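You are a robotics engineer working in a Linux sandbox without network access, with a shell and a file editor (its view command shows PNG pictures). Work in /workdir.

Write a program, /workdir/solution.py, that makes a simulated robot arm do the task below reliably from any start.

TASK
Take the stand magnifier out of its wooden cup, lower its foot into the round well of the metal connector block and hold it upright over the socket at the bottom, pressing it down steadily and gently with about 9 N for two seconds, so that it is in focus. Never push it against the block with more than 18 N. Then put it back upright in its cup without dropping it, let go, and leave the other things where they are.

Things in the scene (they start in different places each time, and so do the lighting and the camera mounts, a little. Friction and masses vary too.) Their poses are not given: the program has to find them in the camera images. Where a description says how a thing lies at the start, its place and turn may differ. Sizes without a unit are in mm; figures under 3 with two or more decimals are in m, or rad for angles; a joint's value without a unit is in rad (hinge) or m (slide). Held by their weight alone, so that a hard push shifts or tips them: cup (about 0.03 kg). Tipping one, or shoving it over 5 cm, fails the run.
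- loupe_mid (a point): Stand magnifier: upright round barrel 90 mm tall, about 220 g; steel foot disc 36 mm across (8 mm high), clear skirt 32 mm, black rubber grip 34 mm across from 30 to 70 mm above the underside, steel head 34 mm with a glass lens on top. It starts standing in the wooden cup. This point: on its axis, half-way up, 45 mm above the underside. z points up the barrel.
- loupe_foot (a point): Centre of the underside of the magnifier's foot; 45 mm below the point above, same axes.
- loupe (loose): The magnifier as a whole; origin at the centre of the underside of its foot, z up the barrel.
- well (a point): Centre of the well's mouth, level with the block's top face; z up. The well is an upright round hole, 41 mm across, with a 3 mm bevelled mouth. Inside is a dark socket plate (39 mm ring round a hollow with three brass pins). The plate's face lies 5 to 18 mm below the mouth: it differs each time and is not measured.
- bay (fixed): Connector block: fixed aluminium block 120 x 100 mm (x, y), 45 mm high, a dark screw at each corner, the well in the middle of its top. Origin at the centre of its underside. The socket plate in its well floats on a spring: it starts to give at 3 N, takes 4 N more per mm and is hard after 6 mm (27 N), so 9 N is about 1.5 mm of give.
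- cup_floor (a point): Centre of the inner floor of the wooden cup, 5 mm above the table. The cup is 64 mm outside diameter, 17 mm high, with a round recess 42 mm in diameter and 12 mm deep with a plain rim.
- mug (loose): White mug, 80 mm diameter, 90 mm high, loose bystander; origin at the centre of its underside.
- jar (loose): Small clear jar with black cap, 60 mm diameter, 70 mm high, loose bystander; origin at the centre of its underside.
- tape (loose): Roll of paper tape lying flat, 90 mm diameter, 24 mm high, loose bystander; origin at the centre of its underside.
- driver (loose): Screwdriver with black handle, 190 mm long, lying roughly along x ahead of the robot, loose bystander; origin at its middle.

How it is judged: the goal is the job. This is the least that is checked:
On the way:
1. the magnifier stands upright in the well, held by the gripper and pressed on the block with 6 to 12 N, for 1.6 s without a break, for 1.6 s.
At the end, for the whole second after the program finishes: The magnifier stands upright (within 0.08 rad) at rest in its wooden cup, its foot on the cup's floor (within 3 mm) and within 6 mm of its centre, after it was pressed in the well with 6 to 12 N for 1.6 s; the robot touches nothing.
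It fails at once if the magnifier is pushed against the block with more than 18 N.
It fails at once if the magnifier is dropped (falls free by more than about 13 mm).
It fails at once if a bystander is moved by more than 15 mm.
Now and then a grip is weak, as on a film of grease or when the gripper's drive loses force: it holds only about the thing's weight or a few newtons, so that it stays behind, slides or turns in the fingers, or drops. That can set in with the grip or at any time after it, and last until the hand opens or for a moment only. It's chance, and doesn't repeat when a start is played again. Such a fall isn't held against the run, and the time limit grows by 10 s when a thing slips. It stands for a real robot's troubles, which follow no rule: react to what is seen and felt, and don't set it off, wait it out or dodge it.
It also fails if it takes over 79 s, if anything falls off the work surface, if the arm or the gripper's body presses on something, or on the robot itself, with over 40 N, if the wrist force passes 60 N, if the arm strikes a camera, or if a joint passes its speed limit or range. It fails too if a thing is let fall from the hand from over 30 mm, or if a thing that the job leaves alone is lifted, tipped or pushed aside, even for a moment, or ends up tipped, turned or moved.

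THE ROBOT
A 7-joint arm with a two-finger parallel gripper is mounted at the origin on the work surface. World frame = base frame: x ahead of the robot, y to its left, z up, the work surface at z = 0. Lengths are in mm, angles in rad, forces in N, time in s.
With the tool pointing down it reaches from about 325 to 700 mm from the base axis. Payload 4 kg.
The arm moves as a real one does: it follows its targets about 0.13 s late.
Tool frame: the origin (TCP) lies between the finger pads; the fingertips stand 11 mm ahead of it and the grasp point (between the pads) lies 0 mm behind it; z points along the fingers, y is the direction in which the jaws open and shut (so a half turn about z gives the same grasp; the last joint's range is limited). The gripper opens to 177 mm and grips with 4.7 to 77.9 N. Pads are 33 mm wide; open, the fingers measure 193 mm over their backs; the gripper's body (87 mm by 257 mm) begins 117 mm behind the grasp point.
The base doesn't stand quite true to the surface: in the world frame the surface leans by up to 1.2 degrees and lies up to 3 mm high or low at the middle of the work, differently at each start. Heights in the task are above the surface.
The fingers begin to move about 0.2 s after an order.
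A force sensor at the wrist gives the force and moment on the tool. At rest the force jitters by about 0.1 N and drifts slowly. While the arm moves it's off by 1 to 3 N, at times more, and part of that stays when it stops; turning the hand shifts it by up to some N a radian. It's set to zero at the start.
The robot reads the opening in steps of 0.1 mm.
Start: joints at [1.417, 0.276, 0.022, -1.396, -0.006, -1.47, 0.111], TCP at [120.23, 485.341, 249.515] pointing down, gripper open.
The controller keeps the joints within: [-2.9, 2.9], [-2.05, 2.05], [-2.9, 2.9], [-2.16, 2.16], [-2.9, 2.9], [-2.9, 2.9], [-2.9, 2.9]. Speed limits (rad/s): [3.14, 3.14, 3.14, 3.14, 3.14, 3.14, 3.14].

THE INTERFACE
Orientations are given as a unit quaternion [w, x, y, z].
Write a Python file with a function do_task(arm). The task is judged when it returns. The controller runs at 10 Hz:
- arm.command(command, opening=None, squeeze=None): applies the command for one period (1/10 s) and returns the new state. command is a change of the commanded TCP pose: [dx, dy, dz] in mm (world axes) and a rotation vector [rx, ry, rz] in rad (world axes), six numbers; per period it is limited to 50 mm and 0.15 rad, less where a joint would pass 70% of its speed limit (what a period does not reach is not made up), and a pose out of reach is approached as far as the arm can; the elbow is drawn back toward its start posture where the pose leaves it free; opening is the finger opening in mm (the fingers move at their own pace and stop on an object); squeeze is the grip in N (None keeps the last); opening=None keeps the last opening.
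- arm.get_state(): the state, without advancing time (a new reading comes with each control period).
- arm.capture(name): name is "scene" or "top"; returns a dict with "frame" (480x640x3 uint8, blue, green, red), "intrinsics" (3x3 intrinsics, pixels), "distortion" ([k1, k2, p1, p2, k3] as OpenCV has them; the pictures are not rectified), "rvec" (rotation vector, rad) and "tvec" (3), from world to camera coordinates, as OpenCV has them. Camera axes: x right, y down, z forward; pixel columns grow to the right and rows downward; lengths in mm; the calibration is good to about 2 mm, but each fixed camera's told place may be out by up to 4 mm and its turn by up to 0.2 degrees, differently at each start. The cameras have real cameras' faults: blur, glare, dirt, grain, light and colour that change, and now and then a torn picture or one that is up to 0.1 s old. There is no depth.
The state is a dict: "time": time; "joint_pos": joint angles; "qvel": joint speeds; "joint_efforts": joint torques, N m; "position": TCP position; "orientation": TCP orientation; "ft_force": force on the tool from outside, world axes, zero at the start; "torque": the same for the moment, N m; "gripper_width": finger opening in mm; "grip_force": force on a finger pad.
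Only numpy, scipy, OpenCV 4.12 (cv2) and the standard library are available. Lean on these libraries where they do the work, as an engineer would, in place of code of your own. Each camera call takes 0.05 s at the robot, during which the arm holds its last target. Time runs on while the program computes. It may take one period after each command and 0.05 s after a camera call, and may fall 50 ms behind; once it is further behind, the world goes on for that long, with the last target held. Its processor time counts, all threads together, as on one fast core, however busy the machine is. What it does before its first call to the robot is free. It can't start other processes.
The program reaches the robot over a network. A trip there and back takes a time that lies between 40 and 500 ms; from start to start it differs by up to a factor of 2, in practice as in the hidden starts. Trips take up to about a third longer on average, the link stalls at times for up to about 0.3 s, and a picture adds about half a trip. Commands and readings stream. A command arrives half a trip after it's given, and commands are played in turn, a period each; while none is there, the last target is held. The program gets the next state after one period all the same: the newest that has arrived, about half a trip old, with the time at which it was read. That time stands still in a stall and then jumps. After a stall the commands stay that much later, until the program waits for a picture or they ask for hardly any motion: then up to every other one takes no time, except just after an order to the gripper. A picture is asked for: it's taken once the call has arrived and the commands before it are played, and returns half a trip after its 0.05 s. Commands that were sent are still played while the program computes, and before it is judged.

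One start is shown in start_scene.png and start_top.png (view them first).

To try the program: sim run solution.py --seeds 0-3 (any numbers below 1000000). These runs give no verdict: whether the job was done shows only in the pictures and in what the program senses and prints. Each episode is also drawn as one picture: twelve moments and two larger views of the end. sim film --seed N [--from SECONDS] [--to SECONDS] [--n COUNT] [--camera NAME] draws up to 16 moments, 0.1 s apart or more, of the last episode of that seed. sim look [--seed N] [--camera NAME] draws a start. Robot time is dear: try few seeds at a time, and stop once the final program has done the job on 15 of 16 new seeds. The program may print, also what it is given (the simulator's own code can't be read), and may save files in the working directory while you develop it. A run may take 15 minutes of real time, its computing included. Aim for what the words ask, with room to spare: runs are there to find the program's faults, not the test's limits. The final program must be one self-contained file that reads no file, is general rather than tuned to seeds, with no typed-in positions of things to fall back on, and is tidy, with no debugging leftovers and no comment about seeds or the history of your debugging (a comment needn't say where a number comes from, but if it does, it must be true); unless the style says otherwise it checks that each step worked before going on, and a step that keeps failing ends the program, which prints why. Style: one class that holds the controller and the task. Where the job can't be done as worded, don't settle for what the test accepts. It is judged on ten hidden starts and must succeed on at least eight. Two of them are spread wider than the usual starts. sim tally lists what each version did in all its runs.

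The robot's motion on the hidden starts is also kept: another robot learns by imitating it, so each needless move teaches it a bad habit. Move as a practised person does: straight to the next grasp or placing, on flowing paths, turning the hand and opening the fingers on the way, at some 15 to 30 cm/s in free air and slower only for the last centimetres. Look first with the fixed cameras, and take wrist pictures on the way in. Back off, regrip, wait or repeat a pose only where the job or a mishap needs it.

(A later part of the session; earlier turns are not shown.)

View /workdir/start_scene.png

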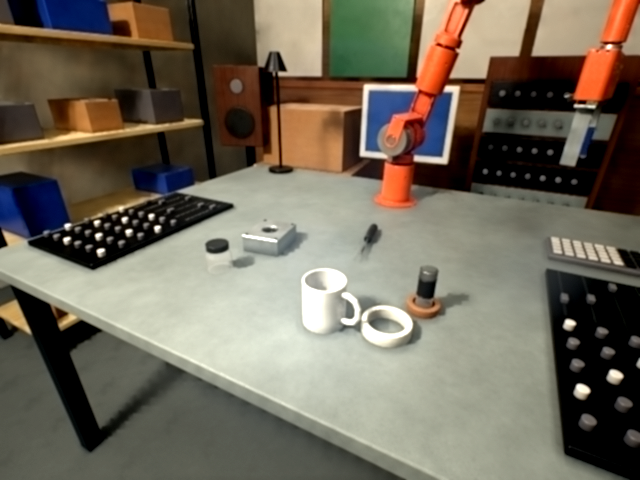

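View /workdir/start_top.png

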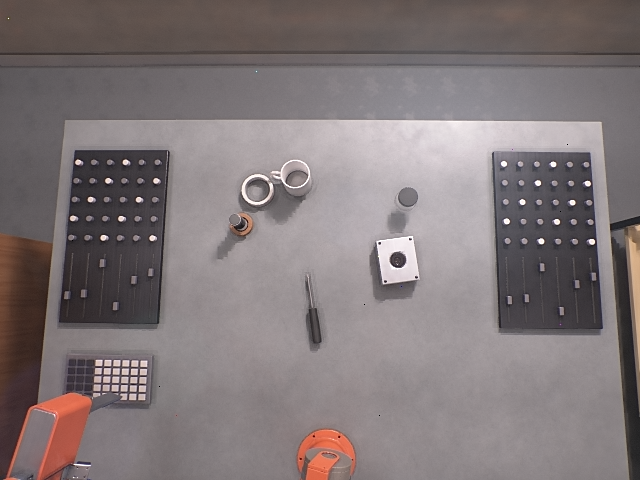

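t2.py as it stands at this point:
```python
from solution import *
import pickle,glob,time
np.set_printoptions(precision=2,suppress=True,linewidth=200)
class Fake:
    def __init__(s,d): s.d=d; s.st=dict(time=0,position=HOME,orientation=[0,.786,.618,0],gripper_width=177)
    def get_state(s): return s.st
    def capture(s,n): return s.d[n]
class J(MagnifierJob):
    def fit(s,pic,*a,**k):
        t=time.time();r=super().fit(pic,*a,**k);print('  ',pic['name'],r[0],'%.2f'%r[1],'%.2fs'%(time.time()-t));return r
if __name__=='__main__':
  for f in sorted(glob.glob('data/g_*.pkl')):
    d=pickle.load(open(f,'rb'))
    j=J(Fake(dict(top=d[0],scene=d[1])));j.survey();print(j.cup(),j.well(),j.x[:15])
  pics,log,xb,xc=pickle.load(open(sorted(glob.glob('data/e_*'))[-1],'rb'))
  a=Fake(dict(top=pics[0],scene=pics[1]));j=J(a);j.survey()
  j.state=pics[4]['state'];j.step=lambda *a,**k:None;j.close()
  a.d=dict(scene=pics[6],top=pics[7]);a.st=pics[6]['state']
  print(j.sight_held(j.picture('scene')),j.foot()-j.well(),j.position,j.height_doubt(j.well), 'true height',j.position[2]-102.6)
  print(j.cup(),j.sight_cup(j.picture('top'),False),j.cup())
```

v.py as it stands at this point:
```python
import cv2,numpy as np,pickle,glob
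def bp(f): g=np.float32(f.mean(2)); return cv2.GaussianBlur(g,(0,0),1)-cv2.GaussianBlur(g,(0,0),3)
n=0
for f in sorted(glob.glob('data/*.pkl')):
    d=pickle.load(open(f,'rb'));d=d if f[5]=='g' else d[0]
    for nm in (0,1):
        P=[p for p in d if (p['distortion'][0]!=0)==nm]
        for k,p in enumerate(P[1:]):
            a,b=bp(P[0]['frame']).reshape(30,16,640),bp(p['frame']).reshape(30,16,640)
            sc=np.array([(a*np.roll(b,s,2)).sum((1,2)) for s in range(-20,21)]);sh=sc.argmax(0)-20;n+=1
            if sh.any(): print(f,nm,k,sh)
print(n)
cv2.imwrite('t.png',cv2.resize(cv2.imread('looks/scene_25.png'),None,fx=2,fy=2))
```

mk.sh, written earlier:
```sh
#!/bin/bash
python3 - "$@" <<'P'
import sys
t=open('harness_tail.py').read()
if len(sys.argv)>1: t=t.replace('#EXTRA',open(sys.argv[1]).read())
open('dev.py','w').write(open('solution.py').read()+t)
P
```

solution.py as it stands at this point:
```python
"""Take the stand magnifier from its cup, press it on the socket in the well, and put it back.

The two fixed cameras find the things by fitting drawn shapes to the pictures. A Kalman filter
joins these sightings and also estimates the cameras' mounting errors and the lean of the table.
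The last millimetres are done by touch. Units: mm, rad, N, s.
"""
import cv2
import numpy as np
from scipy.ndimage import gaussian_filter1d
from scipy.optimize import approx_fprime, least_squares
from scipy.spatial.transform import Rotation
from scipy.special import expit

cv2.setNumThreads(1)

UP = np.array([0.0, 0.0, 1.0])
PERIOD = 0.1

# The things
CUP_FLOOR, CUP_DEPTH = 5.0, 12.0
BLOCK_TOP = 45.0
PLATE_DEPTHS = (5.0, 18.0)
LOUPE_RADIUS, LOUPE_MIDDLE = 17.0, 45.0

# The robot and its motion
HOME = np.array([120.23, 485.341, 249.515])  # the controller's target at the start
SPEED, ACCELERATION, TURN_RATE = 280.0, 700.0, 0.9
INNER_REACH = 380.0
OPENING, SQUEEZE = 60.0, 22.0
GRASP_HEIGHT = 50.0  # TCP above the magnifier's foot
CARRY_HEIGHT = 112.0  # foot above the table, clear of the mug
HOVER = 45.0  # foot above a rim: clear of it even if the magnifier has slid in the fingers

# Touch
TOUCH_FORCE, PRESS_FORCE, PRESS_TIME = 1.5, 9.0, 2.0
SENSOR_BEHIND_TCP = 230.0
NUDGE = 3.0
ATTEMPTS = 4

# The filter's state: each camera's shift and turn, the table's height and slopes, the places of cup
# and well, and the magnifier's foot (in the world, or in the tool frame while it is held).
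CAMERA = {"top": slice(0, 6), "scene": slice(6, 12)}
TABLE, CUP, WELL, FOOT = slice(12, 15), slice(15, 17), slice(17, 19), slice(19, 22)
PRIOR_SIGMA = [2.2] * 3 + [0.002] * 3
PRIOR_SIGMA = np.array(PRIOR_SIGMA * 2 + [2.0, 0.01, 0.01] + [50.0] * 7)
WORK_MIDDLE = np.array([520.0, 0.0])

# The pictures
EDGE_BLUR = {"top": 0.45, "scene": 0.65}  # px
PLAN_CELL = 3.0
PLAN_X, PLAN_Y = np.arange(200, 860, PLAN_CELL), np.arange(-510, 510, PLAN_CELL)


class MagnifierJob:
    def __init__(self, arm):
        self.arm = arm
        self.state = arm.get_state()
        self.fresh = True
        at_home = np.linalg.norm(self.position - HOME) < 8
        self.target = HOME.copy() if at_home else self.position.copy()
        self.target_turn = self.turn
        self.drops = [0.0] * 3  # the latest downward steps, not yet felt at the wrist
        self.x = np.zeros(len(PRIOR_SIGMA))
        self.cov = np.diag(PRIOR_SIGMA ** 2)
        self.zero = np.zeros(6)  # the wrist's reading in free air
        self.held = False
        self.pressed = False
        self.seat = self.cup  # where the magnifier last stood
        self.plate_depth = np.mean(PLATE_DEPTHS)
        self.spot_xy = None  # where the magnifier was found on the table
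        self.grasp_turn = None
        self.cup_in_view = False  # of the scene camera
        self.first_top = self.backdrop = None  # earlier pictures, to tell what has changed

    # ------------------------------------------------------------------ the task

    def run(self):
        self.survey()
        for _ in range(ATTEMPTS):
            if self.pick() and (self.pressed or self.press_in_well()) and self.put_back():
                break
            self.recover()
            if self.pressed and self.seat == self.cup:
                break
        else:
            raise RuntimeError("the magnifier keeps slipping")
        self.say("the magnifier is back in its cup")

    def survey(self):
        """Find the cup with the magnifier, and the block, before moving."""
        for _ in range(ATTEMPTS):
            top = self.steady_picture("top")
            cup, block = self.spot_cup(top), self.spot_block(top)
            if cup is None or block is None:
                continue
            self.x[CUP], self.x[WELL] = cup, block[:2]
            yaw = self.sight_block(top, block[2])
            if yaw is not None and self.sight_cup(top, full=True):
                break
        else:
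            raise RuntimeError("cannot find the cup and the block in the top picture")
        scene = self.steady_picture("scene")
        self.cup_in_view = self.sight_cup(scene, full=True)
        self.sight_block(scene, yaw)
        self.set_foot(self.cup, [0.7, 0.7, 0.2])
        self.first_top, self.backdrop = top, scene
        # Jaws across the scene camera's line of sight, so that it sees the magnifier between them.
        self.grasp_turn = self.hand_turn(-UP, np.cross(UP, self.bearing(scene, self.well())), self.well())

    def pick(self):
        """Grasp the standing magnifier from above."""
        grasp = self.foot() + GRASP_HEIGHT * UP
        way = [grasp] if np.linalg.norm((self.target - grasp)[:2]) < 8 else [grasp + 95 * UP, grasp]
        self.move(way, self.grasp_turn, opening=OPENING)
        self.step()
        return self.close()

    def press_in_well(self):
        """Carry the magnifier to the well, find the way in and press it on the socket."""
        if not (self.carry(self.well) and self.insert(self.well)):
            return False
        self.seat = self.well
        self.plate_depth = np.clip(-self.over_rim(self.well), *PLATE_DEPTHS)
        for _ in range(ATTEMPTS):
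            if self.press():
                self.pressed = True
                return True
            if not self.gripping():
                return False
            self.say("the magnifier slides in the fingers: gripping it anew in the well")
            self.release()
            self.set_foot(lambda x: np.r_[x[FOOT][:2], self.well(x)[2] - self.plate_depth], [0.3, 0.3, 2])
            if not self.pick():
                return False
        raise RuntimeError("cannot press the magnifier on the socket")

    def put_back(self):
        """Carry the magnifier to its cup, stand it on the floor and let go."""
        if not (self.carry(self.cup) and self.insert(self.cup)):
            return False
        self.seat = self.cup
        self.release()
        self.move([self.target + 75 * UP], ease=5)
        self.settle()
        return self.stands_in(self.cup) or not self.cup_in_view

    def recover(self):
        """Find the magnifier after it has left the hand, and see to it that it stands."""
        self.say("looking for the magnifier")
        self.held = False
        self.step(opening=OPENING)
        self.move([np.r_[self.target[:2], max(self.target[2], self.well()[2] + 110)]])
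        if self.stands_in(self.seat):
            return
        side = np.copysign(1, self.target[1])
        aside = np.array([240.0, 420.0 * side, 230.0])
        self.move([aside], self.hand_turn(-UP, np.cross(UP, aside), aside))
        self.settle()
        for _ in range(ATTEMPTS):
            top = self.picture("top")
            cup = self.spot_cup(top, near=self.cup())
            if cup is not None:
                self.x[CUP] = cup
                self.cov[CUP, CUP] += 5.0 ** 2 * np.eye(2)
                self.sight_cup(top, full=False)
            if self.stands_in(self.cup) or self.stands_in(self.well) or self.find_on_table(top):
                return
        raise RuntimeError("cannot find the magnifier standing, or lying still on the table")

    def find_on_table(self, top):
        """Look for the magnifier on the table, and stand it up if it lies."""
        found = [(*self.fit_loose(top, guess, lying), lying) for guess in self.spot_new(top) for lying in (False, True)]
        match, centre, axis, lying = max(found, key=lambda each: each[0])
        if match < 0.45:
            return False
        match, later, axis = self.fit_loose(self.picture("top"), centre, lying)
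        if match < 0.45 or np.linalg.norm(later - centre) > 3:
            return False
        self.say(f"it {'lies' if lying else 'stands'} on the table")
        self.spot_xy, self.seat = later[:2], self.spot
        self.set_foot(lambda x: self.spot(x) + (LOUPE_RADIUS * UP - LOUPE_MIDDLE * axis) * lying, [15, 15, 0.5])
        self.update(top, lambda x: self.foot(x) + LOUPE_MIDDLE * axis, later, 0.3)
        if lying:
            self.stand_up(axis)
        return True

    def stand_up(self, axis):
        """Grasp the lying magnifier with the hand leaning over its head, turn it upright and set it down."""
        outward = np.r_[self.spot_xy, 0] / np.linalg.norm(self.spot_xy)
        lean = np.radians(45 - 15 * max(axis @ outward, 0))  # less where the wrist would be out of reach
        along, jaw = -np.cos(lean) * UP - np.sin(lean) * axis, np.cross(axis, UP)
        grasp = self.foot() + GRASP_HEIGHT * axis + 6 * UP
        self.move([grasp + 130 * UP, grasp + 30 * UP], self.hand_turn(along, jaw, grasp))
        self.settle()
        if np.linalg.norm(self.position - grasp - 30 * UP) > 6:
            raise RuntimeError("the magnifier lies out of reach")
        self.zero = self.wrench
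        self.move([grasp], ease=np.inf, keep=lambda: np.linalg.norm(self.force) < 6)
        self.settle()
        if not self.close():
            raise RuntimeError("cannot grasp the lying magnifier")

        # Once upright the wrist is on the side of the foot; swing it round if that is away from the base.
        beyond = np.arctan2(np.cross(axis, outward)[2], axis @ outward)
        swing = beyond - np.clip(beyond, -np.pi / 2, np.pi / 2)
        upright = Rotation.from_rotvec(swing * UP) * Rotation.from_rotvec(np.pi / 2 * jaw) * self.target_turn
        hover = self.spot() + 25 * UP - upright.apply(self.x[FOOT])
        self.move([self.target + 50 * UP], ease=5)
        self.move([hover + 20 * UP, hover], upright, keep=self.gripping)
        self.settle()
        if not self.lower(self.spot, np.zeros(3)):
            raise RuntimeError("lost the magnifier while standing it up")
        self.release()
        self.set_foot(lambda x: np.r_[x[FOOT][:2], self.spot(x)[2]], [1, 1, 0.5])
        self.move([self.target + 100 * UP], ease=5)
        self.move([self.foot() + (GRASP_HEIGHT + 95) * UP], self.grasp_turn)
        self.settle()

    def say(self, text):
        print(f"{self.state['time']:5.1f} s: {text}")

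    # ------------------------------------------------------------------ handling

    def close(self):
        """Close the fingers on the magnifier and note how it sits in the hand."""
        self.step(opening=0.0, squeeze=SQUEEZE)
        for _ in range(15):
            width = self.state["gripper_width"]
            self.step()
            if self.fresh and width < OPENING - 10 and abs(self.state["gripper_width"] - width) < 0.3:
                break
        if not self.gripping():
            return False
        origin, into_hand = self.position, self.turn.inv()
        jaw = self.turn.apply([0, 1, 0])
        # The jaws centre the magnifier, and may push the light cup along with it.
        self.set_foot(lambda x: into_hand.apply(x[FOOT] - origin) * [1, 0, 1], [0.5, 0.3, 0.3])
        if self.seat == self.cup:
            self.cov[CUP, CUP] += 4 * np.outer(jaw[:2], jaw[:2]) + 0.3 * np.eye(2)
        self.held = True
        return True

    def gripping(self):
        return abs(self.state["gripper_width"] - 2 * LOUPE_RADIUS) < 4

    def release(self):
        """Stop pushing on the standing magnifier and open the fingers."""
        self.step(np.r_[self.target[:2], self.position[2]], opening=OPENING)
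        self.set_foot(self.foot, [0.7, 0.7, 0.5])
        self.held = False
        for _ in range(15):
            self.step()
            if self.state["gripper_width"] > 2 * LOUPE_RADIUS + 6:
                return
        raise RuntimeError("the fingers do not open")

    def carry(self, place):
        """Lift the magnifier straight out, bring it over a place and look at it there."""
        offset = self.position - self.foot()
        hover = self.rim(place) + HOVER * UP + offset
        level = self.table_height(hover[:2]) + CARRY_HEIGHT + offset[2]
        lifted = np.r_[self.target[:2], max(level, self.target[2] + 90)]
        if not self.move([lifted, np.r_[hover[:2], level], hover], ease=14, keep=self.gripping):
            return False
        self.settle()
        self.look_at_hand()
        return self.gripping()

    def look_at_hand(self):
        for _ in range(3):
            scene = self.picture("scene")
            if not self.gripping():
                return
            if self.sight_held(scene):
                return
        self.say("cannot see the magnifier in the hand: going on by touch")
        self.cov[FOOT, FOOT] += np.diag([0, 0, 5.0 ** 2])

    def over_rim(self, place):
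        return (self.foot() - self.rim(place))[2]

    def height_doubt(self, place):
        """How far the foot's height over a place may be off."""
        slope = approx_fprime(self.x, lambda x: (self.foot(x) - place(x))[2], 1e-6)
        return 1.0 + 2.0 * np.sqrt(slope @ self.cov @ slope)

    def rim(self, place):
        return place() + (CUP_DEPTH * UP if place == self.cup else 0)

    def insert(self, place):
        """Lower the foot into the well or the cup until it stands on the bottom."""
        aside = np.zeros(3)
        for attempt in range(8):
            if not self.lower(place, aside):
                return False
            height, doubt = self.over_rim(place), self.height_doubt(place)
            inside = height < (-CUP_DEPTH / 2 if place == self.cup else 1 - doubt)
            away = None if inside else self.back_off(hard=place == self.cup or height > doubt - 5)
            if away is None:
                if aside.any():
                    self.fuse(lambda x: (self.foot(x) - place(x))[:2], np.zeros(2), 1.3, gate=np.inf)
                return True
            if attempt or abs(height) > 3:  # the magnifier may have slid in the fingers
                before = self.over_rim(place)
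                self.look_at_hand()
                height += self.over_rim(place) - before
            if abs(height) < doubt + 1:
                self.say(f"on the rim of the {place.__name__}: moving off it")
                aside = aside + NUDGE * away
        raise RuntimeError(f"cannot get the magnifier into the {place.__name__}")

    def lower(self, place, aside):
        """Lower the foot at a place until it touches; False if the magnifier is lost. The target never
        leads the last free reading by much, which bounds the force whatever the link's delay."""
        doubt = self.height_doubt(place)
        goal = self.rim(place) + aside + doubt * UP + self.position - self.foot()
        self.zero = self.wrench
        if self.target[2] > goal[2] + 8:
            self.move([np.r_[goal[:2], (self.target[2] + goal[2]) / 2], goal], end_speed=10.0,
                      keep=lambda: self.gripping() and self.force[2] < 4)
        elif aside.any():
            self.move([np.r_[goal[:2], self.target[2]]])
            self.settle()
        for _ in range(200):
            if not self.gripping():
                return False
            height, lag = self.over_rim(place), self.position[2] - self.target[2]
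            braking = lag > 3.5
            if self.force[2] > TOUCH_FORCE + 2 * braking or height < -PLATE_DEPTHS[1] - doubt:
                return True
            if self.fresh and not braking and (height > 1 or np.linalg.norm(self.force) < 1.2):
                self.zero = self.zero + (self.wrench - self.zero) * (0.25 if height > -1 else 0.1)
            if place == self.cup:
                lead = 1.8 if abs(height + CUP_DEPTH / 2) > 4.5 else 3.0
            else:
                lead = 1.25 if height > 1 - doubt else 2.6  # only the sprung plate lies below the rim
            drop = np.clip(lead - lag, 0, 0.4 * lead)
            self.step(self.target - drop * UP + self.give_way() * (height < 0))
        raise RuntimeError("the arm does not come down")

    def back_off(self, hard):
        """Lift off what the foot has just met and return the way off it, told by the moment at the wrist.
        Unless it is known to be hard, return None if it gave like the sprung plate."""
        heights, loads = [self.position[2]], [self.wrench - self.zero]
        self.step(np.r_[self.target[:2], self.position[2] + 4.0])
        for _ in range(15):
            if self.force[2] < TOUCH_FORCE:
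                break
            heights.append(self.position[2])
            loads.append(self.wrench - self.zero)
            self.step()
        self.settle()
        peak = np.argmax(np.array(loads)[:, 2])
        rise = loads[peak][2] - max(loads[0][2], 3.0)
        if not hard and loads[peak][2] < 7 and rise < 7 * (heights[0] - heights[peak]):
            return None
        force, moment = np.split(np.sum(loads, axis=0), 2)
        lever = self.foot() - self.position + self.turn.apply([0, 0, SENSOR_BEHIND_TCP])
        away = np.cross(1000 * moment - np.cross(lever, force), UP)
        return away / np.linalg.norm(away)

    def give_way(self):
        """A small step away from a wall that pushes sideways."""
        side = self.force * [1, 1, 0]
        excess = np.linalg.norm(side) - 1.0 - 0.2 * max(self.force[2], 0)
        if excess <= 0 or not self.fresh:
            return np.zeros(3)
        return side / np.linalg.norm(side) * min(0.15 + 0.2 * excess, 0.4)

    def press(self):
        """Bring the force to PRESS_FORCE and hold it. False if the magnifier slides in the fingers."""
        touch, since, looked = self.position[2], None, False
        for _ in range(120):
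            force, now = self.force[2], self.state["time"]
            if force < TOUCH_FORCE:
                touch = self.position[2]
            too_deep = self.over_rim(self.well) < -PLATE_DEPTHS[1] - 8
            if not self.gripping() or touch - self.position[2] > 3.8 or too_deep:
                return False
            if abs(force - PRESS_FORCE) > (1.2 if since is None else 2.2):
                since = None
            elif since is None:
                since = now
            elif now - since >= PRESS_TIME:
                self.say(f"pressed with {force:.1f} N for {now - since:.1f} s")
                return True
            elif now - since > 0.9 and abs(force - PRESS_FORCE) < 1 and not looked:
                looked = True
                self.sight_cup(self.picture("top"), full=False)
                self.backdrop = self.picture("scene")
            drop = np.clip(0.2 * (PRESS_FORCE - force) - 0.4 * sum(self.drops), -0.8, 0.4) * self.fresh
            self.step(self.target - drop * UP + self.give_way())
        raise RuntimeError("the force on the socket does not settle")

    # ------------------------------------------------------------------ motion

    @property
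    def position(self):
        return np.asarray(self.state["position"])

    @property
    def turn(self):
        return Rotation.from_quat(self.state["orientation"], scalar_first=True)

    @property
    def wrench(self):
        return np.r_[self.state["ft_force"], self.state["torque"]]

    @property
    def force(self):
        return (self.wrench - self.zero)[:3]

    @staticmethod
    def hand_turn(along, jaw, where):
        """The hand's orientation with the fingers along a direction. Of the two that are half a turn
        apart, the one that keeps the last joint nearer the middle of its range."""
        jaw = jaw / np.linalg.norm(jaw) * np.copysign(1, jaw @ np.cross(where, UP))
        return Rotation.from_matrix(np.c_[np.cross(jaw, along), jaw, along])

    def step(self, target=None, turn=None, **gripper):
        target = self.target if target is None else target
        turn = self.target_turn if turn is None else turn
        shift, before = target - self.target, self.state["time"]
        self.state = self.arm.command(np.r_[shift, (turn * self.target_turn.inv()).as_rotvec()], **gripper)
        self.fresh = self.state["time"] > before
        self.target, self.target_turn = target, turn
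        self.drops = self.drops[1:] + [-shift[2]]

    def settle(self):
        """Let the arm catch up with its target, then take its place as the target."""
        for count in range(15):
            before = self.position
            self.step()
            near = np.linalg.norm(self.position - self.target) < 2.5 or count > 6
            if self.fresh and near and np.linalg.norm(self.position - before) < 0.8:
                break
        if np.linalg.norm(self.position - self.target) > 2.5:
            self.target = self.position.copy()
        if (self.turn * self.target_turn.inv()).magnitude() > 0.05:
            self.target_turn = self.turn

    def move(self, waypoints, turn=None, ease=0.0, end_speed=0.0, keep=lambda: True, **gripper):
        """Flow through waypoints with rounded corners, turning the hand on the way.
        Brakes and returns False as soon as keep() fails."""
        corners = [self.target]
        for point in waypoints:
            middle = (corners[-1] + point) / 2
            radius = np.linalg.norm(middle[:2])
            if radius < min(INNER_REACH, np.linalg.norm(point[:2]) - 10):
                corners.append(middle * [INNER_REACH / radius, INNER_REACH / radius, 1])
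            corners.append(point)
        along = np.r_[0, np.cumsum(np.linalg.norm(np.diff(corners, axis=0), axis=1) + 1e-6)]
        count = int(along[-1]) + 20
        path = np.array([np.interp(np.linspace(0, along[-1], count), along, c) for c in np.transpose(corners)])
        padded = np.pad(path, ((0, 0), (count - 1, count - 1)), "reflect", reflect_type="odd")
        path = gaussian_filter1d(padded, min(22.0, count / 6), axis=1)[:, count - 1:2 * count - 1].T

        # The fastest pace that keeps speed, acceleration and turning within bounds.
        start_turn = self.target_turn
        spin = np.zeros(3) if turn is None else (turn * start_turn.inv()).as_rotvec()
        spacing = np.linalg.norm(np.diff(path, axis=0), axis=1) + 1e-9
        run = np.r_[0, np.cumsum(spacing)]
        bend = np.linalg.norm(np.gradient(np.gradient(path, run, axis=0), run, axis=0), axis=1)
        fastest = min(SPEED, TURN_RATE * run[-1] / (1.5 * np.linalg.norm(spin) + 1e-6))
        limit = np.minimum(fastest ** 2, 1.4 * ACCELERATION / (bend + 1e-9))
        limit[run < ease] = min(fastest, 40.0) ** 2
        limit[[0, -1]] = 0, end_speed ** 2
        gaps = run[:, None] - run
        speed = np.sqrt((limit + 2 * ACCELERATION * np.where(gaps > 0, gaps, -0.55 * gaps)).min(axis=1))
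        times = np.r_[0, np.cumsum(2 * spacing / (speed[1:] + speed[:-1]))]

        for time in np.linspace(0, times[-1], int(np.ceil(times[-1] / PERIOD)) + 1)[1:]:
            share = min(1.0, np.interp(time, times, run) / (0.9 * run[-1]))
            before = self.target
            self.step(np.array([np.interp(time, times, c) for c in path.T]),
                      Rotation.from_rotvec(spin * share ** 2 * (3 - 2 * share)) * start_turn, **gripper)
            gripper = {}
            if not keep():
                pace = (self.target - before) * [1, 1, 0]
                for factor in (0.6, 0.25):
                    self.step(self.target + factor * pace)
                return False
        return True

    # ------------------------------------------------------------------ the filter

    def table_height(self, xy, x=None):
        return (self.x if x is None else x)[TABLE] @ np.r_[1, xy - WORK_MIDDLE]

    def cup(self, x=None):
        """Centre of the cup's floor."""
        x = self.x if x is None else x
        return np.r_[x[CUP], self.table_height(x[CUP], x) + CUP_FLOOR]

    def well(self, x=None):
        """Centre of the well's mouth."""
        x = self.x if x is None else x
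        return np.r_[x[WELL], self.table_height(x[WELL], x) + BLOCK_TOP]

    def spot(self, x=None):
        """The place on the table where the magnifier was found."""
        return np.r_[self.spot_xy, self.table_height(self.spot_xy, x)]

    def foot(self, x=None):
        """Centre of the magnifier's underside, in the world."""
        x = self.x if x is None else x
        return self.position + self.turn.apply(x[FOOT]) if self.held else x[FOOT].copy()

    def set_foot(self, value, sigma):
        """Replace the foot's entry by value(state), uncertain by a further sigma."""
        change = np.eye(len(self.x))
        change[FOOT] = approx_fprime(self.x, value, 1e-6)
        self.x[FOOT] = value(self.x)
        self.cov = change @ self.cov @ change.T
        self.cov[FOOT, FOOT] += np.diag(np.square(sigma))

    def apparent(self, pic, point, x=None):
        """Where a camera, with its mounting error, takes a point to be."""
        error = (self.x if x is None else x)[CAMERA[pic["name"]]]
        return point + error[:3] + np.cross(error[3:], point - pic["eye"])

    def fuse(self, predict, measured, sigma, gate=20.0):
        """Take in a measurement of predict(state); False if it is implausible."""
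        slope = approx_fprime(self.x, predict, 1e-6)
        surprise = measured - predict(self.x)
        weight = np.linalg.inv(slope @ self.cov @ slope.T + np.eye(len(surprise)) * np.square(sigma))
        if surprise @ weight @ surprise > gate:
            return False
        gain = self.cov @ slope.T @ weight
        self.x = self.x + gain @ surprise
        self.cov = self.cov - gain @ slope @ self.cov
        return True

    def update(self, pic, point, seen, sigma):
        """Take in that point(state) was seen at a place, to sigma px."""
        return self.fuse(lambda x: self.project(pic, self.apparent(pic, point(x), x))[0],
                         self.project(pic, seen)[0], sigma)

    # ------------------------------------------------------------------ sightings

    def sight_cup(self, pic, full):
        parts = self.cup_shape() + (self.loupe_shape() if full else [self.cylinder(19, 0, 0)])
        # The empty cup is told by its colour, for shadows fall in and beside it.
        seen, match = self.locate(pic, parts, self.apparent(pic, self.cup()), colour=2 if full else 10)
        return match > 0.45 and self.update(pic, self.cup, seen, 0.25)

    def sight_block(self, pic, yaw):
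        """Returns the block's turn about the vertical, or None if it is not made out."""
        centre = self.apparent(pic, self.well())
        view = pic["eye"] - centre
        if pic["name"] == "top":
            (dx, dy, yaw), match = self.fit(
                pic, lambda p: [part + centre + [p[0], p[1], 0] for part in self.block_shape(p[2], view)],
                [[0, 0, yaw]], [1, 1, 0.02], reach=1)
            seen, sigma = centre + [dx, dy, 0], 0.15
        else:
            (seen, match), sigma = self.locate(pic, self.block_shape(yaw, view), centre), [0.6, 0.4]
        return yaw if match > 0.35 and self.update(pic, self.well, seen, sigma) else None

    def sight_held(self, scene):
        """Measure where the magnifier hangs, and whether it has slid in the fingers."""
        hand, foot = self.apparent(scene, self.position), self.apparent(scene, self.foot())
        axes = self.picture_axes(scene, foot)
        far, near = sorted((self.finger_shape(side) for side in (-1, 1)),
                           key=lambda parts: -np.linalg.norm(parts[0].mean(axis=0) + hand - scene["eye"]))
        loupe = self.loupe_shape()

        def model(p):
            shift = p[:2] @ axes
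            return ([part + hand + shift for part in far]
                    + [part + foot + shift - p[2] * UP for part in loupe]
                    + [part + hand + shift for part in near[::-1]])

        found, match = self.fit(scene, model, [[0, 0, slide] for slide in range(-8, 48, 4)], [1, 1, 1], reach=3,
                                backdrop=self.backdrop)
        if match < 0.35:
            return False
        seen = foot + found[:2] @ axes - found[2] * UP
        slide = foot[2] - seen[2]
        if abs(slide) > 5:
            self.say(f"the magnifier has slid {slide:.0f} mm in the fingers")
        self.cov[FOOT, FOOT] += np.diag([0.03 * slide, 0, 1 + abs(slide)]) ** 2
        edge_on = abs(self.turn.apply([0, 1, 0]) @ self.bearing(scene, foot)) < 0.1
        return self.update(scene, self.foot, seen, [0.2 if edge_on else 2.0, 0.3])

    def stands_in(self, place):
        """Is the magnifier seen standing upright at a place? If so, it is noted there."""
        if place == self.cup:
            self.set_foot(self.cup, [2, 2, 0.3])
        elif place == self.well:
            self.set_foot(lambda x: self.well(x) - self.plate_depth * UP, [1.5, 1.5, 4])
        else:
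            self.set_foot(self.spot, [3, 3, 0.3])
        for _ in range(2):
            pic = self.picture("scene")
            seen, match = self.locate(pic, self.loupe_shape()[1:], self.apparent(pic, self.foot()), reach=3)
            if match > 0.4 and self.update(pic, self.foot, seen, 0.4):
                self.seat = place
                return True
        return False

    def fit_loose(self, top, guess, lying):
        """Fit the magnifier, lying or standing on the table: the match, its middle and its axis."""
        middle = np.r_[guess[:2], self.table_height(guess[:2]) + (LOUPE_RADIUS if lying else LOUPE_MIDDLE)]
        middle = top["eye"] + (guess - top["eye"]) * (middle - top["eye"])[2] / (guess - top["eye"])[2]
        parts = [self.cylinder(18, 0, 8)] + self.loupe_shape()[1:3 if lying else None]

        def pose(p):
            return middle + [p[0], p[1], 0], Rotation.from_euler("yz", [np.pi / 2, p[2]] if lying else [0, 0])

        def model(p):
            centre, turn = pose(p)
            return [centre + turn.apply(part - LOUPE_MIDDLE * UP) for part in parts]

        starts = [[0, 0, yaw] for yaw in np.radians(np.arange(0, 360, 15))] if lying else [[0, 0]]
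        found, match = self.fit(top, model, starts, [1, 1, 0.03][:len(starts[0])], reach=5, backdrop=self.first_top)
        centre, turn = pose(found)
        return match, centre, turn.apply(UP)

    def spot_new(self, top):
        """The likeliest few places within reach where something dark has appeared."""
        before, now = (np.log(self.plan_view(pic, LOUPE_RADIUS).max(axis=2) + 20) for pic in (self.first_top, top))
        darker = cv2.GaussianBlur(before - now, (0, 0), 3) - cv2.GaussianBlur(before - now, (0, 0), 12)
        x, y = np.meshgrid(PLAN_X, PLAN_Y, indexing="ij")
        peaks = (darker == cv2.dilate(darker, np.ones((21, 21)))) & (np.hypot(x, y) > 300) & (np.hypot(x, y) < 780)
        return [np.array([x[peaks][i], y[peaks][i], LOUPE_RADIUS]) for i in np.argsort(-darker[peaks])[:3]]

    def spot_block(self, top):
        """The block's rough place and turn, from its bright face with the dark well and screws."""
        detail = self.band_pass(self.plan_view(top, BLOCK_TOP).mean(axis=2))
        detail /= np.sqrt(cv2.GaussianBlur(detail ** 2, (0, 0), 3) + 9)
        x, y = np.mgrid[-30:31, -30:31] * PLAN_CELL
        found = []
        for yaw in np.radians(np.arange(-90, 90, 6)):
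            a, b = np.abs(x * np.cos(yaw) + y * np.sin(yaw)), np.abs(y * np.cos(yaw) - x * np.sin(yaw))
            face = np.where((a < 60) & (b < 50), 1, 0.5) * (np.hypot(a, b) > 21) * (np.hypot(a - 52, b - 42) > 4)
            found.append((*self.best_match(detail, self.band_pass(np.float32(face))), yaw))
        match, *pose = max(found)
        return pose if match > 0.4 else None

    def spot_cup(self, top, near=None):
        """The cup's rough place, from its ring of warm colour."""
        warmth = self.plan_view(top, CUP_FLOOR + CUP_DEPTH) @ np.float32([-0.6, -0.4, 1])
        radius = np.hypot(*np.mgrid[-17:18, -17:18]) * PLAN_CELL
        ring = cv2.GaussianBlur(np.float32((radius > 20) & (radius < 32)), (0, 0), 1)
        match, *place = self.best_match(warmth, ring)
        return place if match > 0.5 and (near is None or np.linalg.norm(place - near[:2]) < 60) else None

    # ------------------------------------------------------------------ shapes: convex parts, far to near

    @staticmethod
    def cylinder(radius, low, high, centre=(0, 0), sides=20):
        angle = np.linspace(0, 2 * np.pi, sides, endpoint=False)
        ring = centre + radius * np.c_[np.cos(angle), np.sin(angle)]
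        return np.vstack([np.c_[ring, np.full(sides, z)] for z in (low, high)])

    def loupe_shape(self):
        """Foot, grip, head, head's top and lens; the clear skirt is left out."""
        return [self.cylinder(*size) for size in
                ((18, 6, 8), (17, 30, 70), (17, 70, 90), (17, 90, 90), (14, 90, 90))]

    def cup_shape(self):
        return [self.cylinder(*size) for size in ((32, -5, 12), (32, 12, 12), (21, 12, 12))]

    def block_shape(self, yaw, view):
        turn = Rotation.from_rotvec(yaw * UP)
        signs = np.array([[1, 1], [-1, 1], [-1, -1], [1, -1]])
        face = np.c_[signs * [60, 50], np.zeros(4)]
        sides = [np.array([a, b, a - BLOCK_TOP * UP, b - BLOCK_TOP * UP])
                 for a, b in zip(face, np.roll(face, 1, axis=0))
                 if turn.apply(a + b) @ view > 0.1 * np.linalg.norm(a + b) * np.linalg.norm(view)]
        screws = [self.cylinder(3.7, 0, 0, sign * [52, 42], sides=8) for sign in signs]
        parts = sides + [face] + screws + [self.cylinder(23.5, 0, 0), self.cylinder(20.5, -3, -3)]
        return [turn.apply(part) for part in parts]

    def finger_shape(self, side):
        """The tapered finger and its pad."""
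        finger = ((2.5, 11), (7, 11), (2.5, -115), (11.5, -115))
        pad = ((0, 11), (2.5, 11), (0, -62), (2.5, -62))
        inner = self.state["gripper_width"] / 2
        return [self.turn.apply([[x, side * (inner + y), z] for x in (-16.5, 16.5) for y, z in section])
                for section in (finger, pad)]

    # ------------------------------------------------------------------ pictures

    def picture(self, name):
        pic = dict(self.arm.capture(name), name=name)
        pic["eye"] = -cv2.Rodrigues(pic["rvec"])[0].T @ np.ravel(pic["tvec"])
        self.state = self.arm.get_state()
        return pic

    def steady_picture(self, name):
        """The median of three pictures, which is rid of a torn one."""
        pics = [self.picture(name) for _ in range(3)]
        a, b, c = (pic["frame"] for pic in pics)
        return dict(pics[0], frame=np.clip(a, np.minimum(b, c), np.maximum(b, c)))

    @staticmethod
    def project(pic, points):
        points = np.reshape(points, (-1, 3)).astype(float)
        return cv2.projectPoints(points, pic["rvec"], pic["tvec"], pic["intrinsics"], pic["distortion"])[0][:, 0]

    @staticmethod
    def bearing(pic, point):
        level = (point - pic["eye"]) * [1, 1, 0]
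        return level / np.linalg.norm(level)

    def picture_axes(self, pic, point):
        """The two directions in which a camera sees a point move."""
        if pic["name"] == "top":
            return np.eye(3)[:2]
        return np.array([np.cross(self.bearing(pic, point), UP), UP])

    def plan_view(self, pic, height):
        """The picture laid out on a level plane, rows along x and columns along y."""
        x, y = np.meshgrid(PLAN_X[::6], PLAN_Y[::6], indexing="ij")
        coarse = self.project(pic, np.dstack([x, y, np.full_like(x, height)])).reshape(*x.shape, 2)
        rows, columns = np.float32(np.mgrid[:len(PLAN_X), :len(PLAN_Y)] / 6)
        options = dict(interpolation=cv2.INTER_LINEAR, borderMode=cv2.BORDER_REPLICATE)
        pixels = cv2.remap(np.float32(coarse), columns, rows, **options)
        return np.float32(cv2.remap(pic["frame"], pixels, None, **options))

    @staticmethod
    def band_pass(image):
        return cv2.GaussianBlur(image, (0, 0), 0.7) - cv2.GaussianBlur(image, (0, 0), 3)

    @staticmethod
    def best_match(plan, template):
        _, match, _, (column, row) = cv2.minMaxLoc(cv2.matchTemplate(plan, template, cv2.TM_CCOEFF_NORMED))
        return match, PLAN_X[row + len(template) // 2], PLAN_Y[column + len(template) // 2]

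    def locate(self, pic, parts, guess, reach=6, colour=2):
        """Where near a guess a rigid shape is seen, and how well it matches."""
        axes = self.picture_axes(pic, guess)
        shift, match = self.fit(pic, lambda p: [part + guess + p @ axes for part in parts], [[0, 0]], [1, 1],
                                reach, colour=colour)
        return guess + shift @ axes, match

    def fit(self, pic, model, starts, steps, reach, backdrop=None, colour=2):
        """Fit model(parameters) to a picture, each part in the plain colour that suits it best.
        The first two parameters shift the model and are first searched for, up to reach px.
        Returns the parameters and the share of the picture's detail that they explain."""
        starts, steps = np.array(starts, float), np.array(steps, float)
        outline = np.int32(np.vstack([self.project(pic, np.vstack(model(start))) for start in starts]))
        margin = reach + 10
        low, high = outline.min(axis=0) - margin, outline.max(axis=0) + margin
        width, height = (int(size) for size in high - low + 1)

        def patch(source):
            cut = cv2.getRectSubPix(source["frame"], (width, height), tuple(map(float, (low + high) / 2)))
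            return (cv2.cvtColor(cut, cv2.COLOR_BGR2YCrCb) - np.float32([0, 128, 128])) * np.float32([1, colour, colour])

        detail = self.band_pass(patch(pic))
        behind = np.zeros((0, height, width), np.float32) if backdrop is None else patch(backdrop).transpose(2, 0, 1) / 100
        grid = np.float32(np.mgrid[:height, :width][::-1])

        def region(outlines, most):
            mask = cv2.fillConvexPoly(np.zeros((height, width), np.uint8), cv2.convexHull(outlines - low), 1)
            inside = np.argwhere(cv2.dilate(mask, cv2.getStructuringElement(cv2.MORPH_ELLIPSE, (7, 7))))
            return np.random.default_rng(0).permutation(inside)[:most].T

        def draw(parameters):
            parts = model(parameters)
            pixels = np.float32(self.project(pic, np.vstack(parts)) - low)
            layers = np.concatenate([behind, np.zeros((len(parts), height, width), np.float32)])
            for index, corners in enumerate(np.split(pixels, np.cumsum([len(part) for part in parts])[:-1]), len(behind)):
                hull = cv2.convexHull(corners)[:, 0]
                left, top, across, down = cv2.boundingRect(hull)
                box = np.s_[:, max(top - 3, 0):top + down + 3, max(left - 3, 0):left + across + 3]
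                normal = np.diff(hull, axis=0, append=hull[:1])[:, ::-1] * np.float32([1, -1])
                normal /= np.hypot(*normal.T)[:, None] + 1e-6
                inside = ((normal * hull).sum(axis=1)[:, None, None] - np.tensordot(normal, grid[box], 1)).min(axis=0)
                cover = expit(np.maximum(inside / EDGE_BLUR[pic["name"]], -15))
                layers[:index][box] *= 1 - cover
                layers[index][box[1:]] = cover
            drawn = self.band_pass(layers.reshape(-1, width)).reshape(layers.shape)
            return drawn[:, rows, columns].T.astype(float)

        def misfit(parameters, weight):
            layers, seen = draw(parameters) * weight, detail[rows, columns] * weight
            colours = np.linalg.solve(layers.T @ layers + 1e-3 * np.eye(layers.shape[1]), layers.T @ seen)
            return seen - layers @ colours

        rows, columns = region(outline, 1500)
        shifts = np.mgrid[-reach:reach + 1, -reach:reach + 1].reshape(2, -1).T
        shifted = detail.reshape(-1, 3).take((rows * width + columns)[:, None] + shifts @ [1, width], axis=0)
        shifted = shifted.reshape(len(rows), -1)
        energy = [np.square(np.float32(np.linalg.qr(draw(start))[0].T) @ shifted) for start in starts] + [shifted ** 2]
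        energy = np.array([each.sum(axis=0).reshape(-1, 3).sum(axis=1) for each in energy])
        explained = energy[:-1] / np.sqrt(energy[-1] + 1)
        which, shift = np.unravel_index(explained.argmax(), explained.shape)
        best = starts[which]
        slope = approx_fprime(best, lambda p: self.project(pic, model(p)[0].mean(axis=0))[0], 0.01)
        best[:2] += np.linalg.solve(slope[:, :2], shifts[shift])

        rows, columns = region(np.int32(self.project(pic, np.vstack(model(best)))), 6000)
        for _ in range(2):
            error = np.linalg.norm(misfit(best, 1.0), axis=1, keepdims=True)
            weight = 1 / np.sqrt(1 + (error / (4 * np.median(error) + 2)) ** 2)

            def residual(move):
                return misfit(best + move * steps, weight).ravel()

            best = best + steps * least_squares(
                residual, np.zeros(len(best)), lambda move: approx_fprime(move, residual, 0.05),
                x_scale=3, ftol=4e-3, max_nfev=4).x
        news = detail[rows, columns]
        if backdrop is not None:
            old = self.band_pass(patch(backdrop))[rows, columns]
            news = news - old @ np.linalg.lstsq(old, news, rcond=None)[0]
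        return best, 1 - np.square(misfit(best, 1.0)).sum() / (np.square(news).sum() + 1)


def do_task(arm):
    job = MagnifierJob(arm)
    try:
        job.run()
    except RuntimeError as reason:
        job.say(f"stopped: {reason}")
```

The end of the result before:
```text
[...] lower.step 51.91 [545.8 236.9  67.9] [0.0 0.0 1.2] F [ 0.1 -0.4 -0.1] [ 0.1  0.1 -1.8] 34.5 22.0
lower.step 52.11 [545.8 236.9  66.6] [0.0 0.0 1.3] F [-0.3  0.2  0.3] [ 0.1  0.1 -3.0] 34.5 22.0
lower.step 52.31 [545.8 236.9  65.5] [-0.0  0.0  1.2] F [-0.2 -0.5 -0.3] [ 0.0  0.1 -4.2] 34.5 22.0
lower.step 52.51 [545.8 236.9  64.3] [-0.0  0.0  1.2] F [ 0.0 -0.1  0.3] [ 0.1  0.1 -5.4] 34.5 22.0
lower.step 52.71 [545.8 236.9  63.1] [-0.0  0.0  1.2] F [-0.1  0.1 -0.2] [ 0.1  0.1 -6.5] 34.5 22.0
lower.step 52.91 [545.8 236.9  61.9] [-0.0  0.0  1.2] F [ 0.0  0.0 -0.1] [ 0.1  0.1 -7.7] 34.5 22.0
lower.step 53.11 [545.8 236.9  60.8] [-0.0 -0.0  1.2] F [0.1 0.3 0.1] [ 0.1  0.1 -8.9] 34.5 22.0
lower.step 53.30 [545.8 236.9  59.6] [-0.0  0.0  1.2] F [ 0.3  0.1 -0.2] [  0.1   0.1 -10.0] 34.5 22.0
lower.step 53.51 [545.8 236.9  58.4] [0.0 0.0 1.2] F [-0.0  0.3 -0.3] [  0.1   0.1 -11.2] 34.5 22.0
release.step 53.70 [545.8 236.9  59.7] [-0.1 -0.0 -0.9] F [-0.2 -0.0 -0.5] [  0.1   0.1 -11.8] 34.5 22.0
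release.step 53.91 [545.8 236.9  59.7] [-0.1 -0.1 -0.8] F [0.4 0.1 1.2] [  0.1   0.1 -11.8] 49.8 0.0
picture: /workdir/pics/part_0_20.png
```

```bash
cd /workdir; cat > v.py <<'E'
from t2 import *
pics,log=pickle.load(open('data/r_545_236.pkl','rb'));j=MagnifierJob(Fake({}))
P=[p for p in pics if 11<p['state']['time']<13.5];out=[]
for p in ([q for q in P if q['name']=='top'][-1],[q for q in P if q['name']=='scene'][-1]):
    c=j.project(p,np.array([608,-120,17]))[0].round()
    out.append(cv2.resize(cv2.getRectSubPix(p['frame'],(71,71),tuple(c)),None,fx=10,fy=10,interpolation=cv2.INTER_CUBIC))
cv2.imwrite('t.png',np.hstack(out))
E
python3 v.py
```

View /workdir/t.png

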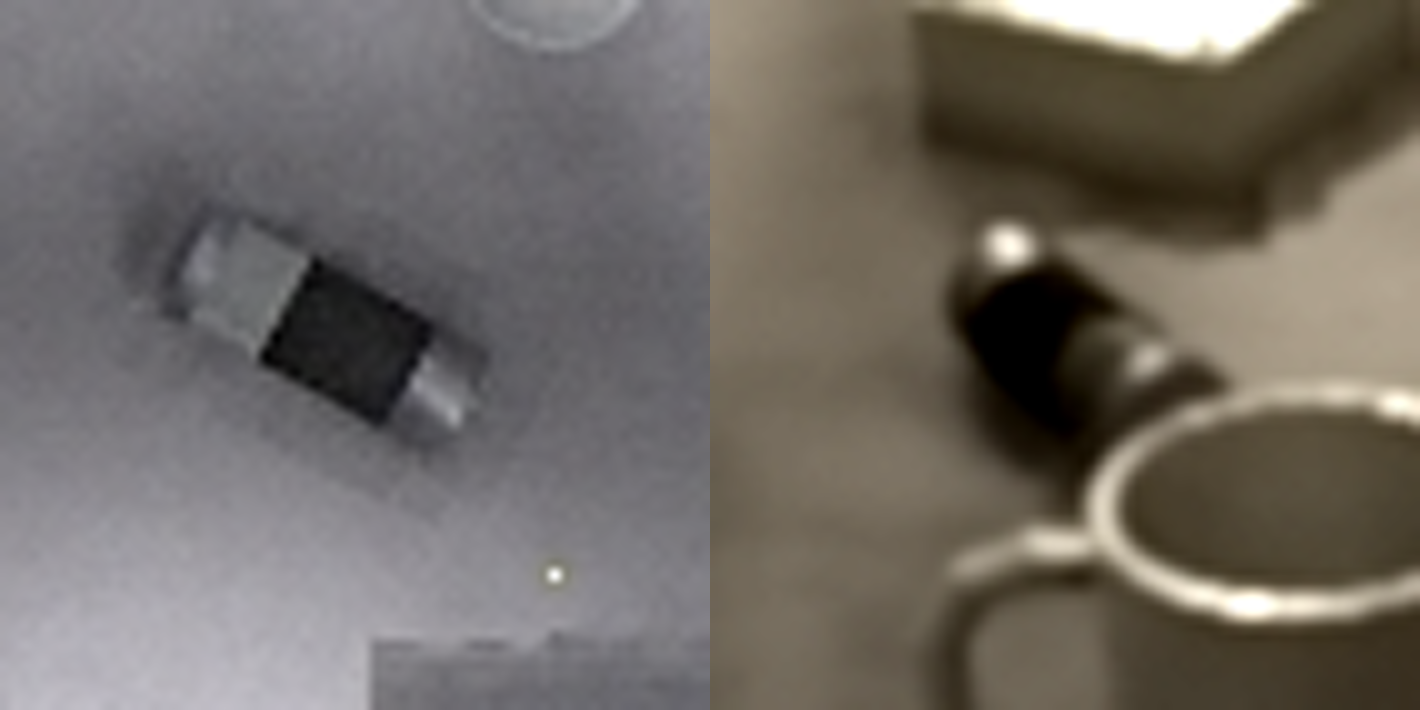

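```bash
cd /workdir; python3 - <<'E'
s=open('solution.py').read()
def rep(a,b,new):
    global s
    i=s.index(a);j=s.index(b,i);s=s[:i]+new+s[j:]
def sub(a,b):
    global s
    assert a in s,a
    s=s.replace(a,b)
s=s.replace("LOUPE_MIDDLE","GRIP_MIDDLE").replace("LOUPE_RADIUS, GRIP_MIDDLE = 17.0, 45.0","LOUPE_RADIUS = 17.0\nGRIP_MIDDLE = 50.0  # of the rubber grip, above the foot: where it is grasped")
sub("GRASP_HEIGHT = 50.0  # TCP above the magnifier's foot\n","")
s=s.replace("GRASP_HEIGHT","GRIP_MIDDLE")
sub("the match, its middle and its axis","the match, its grip's middle and its axis")
sub("parts = [self.cylinder(18, 0, 8)] + self.loupe_shape()[1:3 if lying else None]","parts = self.lying_shape() if lying else self.loupe_shape()")
sub('''        found, match = self.fit(top, model, starts, [1, 1, 0.03][:len(starts[0])], reach=5, backdrop=self.first_top)
''','''        found, match = self.fit(top, model, starts, [1, 1, 0.03][:len(starts[0])], reach=5, backdrop=self.first_top)
        if lying:  # which end is the head?
            found, match = self.fit(top, model, [found, found + [0, 0, np.pi]], [1, 1, 0.03], reach=0,
                                    backdrop=self.first_top)
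''')
sub('''    def cup_shape(self):''','''    def lying_shape(self):
        """The magnifier seen from its -x side: skirt and grip are plain, the steel shines in stripes."""
        angles = np.radians(np.linspace(80, 280, 7))
        stripes = [np.array([[radius * np.cos(a), radius * np.sin(a), z] for a in pair for z in ends])
                   for radius, *ends in ((18, 0, 8), (17, 70, 90)) for pair in zip(angles, angles[1:])]
        return [self.cylinder(16, 8, 30), self.cylinder(17, 30, 70)] + stripes

    def cup_shape(self):''')
sub('''            if self.force[2] > TOUCH_FORCE + 2 * braking or height < -PLATE_DEPTHS[1] - doubt:
                return True
''','''            if self.force[2] > TOUCH_FORCE + 2 * braking:
                return True
            if self.fingertips_near(place):
                break
''')
sub('raise RuntimeError("the arm does not come down")','raise RuntimeError(f"the magnifier does not touch down at the {place.__name__}")')
sub('''            too_deep = self.over_rim(self.well) < -PLATE_DEPTHS[1] - 8
            if not self.gripping() or touch - self.position[2] > 3.8 or too_deep:''','''            if not self.gripping() or touch - self.position[2] > 3.8 or self.fingertips_near(self.well):''')
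sub('''    def over_rim(self''','''    def fingertips_near(self, place):
        return (self.position - self.rim(place))[2] < 19

    def over_rim(self''')
sub('''while standing it up")
        self.release()
''','''while standing it up")
        upside_down = self.over_rim(self.spot) < -8
        self.release()
''')
sub('''        self.move([self.foot() + (GRIP_MIDDLE + 95) * UP], self.grasp_turn)
''','''        if upside_down:
            raise RuntimeError("the magnifier stands on its head")
        self.move([self.foot() + (GRIP_MIDDLE + 95) * UP], self.grasp_turn)
''')
open('solution.py','w').write(s)
E
cat > t4.py <<'E'
from t2 import *
import sys
for f in sys.argv[1:]:
    pics,log=pickle.load(open(f,'rb'));j=J(Fake({}));j.first_top=pics[0]
    p=[q for q in pics if q['name']=='top' and not q['held'] and q['state']['time']>5][0];j.x=p['x']
    for g in j.spot_new(p):
        for l in (0,1): print(g,l,j.fit_loose(p,g,l))
E
OMP_NUM_THREADS=1 python3 t4.py data/r_545_236.pkl; sed -i 's/^VERB=True/VERB=False/' harness_tail.py;  ./mk.sh drop.py; sim run dev.py --seeds 21-23
```

```text
   top [-5.08  2.85] 0.44 0.08s
[ 611. -117.   17.] 0 (np.float64(0.44422046655499214), array([ 600.92, -110.4 ,   50.62]), array([0., 0., 1.]))
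   top [-0.59 -1.53  4.21] 0.83 0.28s
   top [-0.59 -1.48  4.21] 0.83 0.08s
[ 611. -117.   17.] 1 (np.float64(0.8347398156414352), array([ 610.32, -118.41,   17.62]), array([-0.49, -0.87,  0.  ]))
   top [ 2.51 -3.15] 0.47 0.04s
[ 287. -510.   17.] 0 (np.float64(0.47379620367484143), array([ 294.24, -496.08,   55.85]), array([0., 0., 1.]))
   top [ 7.18 -3.51  5.23] 0.52 0.28s
   top [ 7.03 -3.4   5.23] 0.49 0.10s
[ 287. -510.   17.] 1 (np.float64(0.49024753393262877), array([ 294.74, -510.83,   22.85]), array([ 0.5 , -0.87,  0.  ]))
   top [2.47 5.08] 0.25 0.05s
[ 230. -510.   17.] 0 (np.float64(0.25194095013388607), array([ 239.07, -487.78,   55.98]), array([0., 0., 1.]))
   top [-12.67   5.84   0.54] 0.32 0.25s
   top [-12.68   5.83   0.54] 0.32 0.11s
[ 230. -510.   17.] 1 (np.float64(0.31653999152380174), array([ 218.34, -501.54,   22.98]), array([0.86, 0.51, 0.  ]))
seed 21: ran (54.46 s, 1.28 s of it while the program computed)
  peaks (forces smoothed over 0.04 s; joint_speed as a share of its limit): {'wrist_N': 7.86, 'joint_speed': 0.5}
  printed:
       FORCED DROP
      8.3 s: looking for the magnifier
     13.1 s: it lies on the table
       touch 24.1 spot True [0.03 0.14 3.46] [-0.16 -0.92  2.25] doubt 6.7
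     33.7 s: cannot see the magnifier in the hand: going on by touch
       touch 41.6 well True [  0.15   0.05 -15.37] [-0.38 -0.07  2.57] doubt 11.2
     44.0 s: pressed with 9.3 N for 2.0 s
       touch 51.2 cup True [ 0.08 -0.03 -0.34] [ 0.32 -0.01  1.85] doubt 4.4
     53.1 s: the magnifier is back in its cup
    data/r_562_-158.pkl [ 562.43 -158.19    6.96] [492.39 245.13  46.24]
seed 22: ran (22.01 s, 1.16 s of it while the program computed)
  peaks (forces smoothed over 0.04 s; joint_speed as a share of its limit): {'wrist_N': 3.12, 'joint_speed': 0.24}
  printed:
       FORCED DROP
      7.8 s: looking for the magnifier
     13.6 s: it lies on the table
       touch 20.5 spot False [ 1.55 52.57 68.44] [0.5  0.36 0.42] doubt 2.3
     20.5 s: stopped: lost the magnifier while standing it up
    data/r_596_210.pkl [597.   210.91   3.38] [ 424.2  -205.64   45.55]
seed 23: ran (62.95 s, 2.12 s of it while the program computed)
  peaks (forces smoothed over 0.04 s; joint_speed as a share of its limit): {'wrist_N': 11.36, 'joint_speed': 0.69}
  printed:
       FORCED DROP
      8.7 s: looking for the magnifier
     14.3 s: it lies on the table
       touch 26.4 spot True [0.46 0.21 1.54] [-0.56 -0.47  2.3 ] doubt 6.9
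       touch 36.7 well True [-0.07  0.12  2.6 ] [0.08 0.27 1.89] doubt 5.1
     37.7 s: on the rim of the well: moving off it
       touch 43.5 well True [ 2.42  1.75 -9.63] [-0.22 -0.12  3.  ] doubt 5.1
     45.8 s: pressed with 9.1 N for 2.0 s
       touch 51.6 cup True [ 0.1  -0.03 13.94] [0.01 0.04 2.44] doubt 3.6
     52.6 s: on the rim of the cup: moving off it
       touch 54.8 cup True [ 2.   -2.31 13.95] [-0.4   0.01  2.52] doubt 3.6
     55.9 s: on the rim of the cup: moving off it
       touch 59.6 cup True [ 4.71 -1.29  1.78] [-0.25  0.35  4.84] doubt 3.6
     61.6 s: the magnifier is back in its cup
    data/r_488_-230.pkl [ 488.02 -230.61    8.45] [616.91 201.8   45.34]
seed 21 drawn, picture: /workdir/pics/film_19_21.png
seed 22 drawn, picture: /workdir/pics/film_19_22.png
seed 23 drawn, picture: /workdir/pics/film_19_23.png
3 run
```

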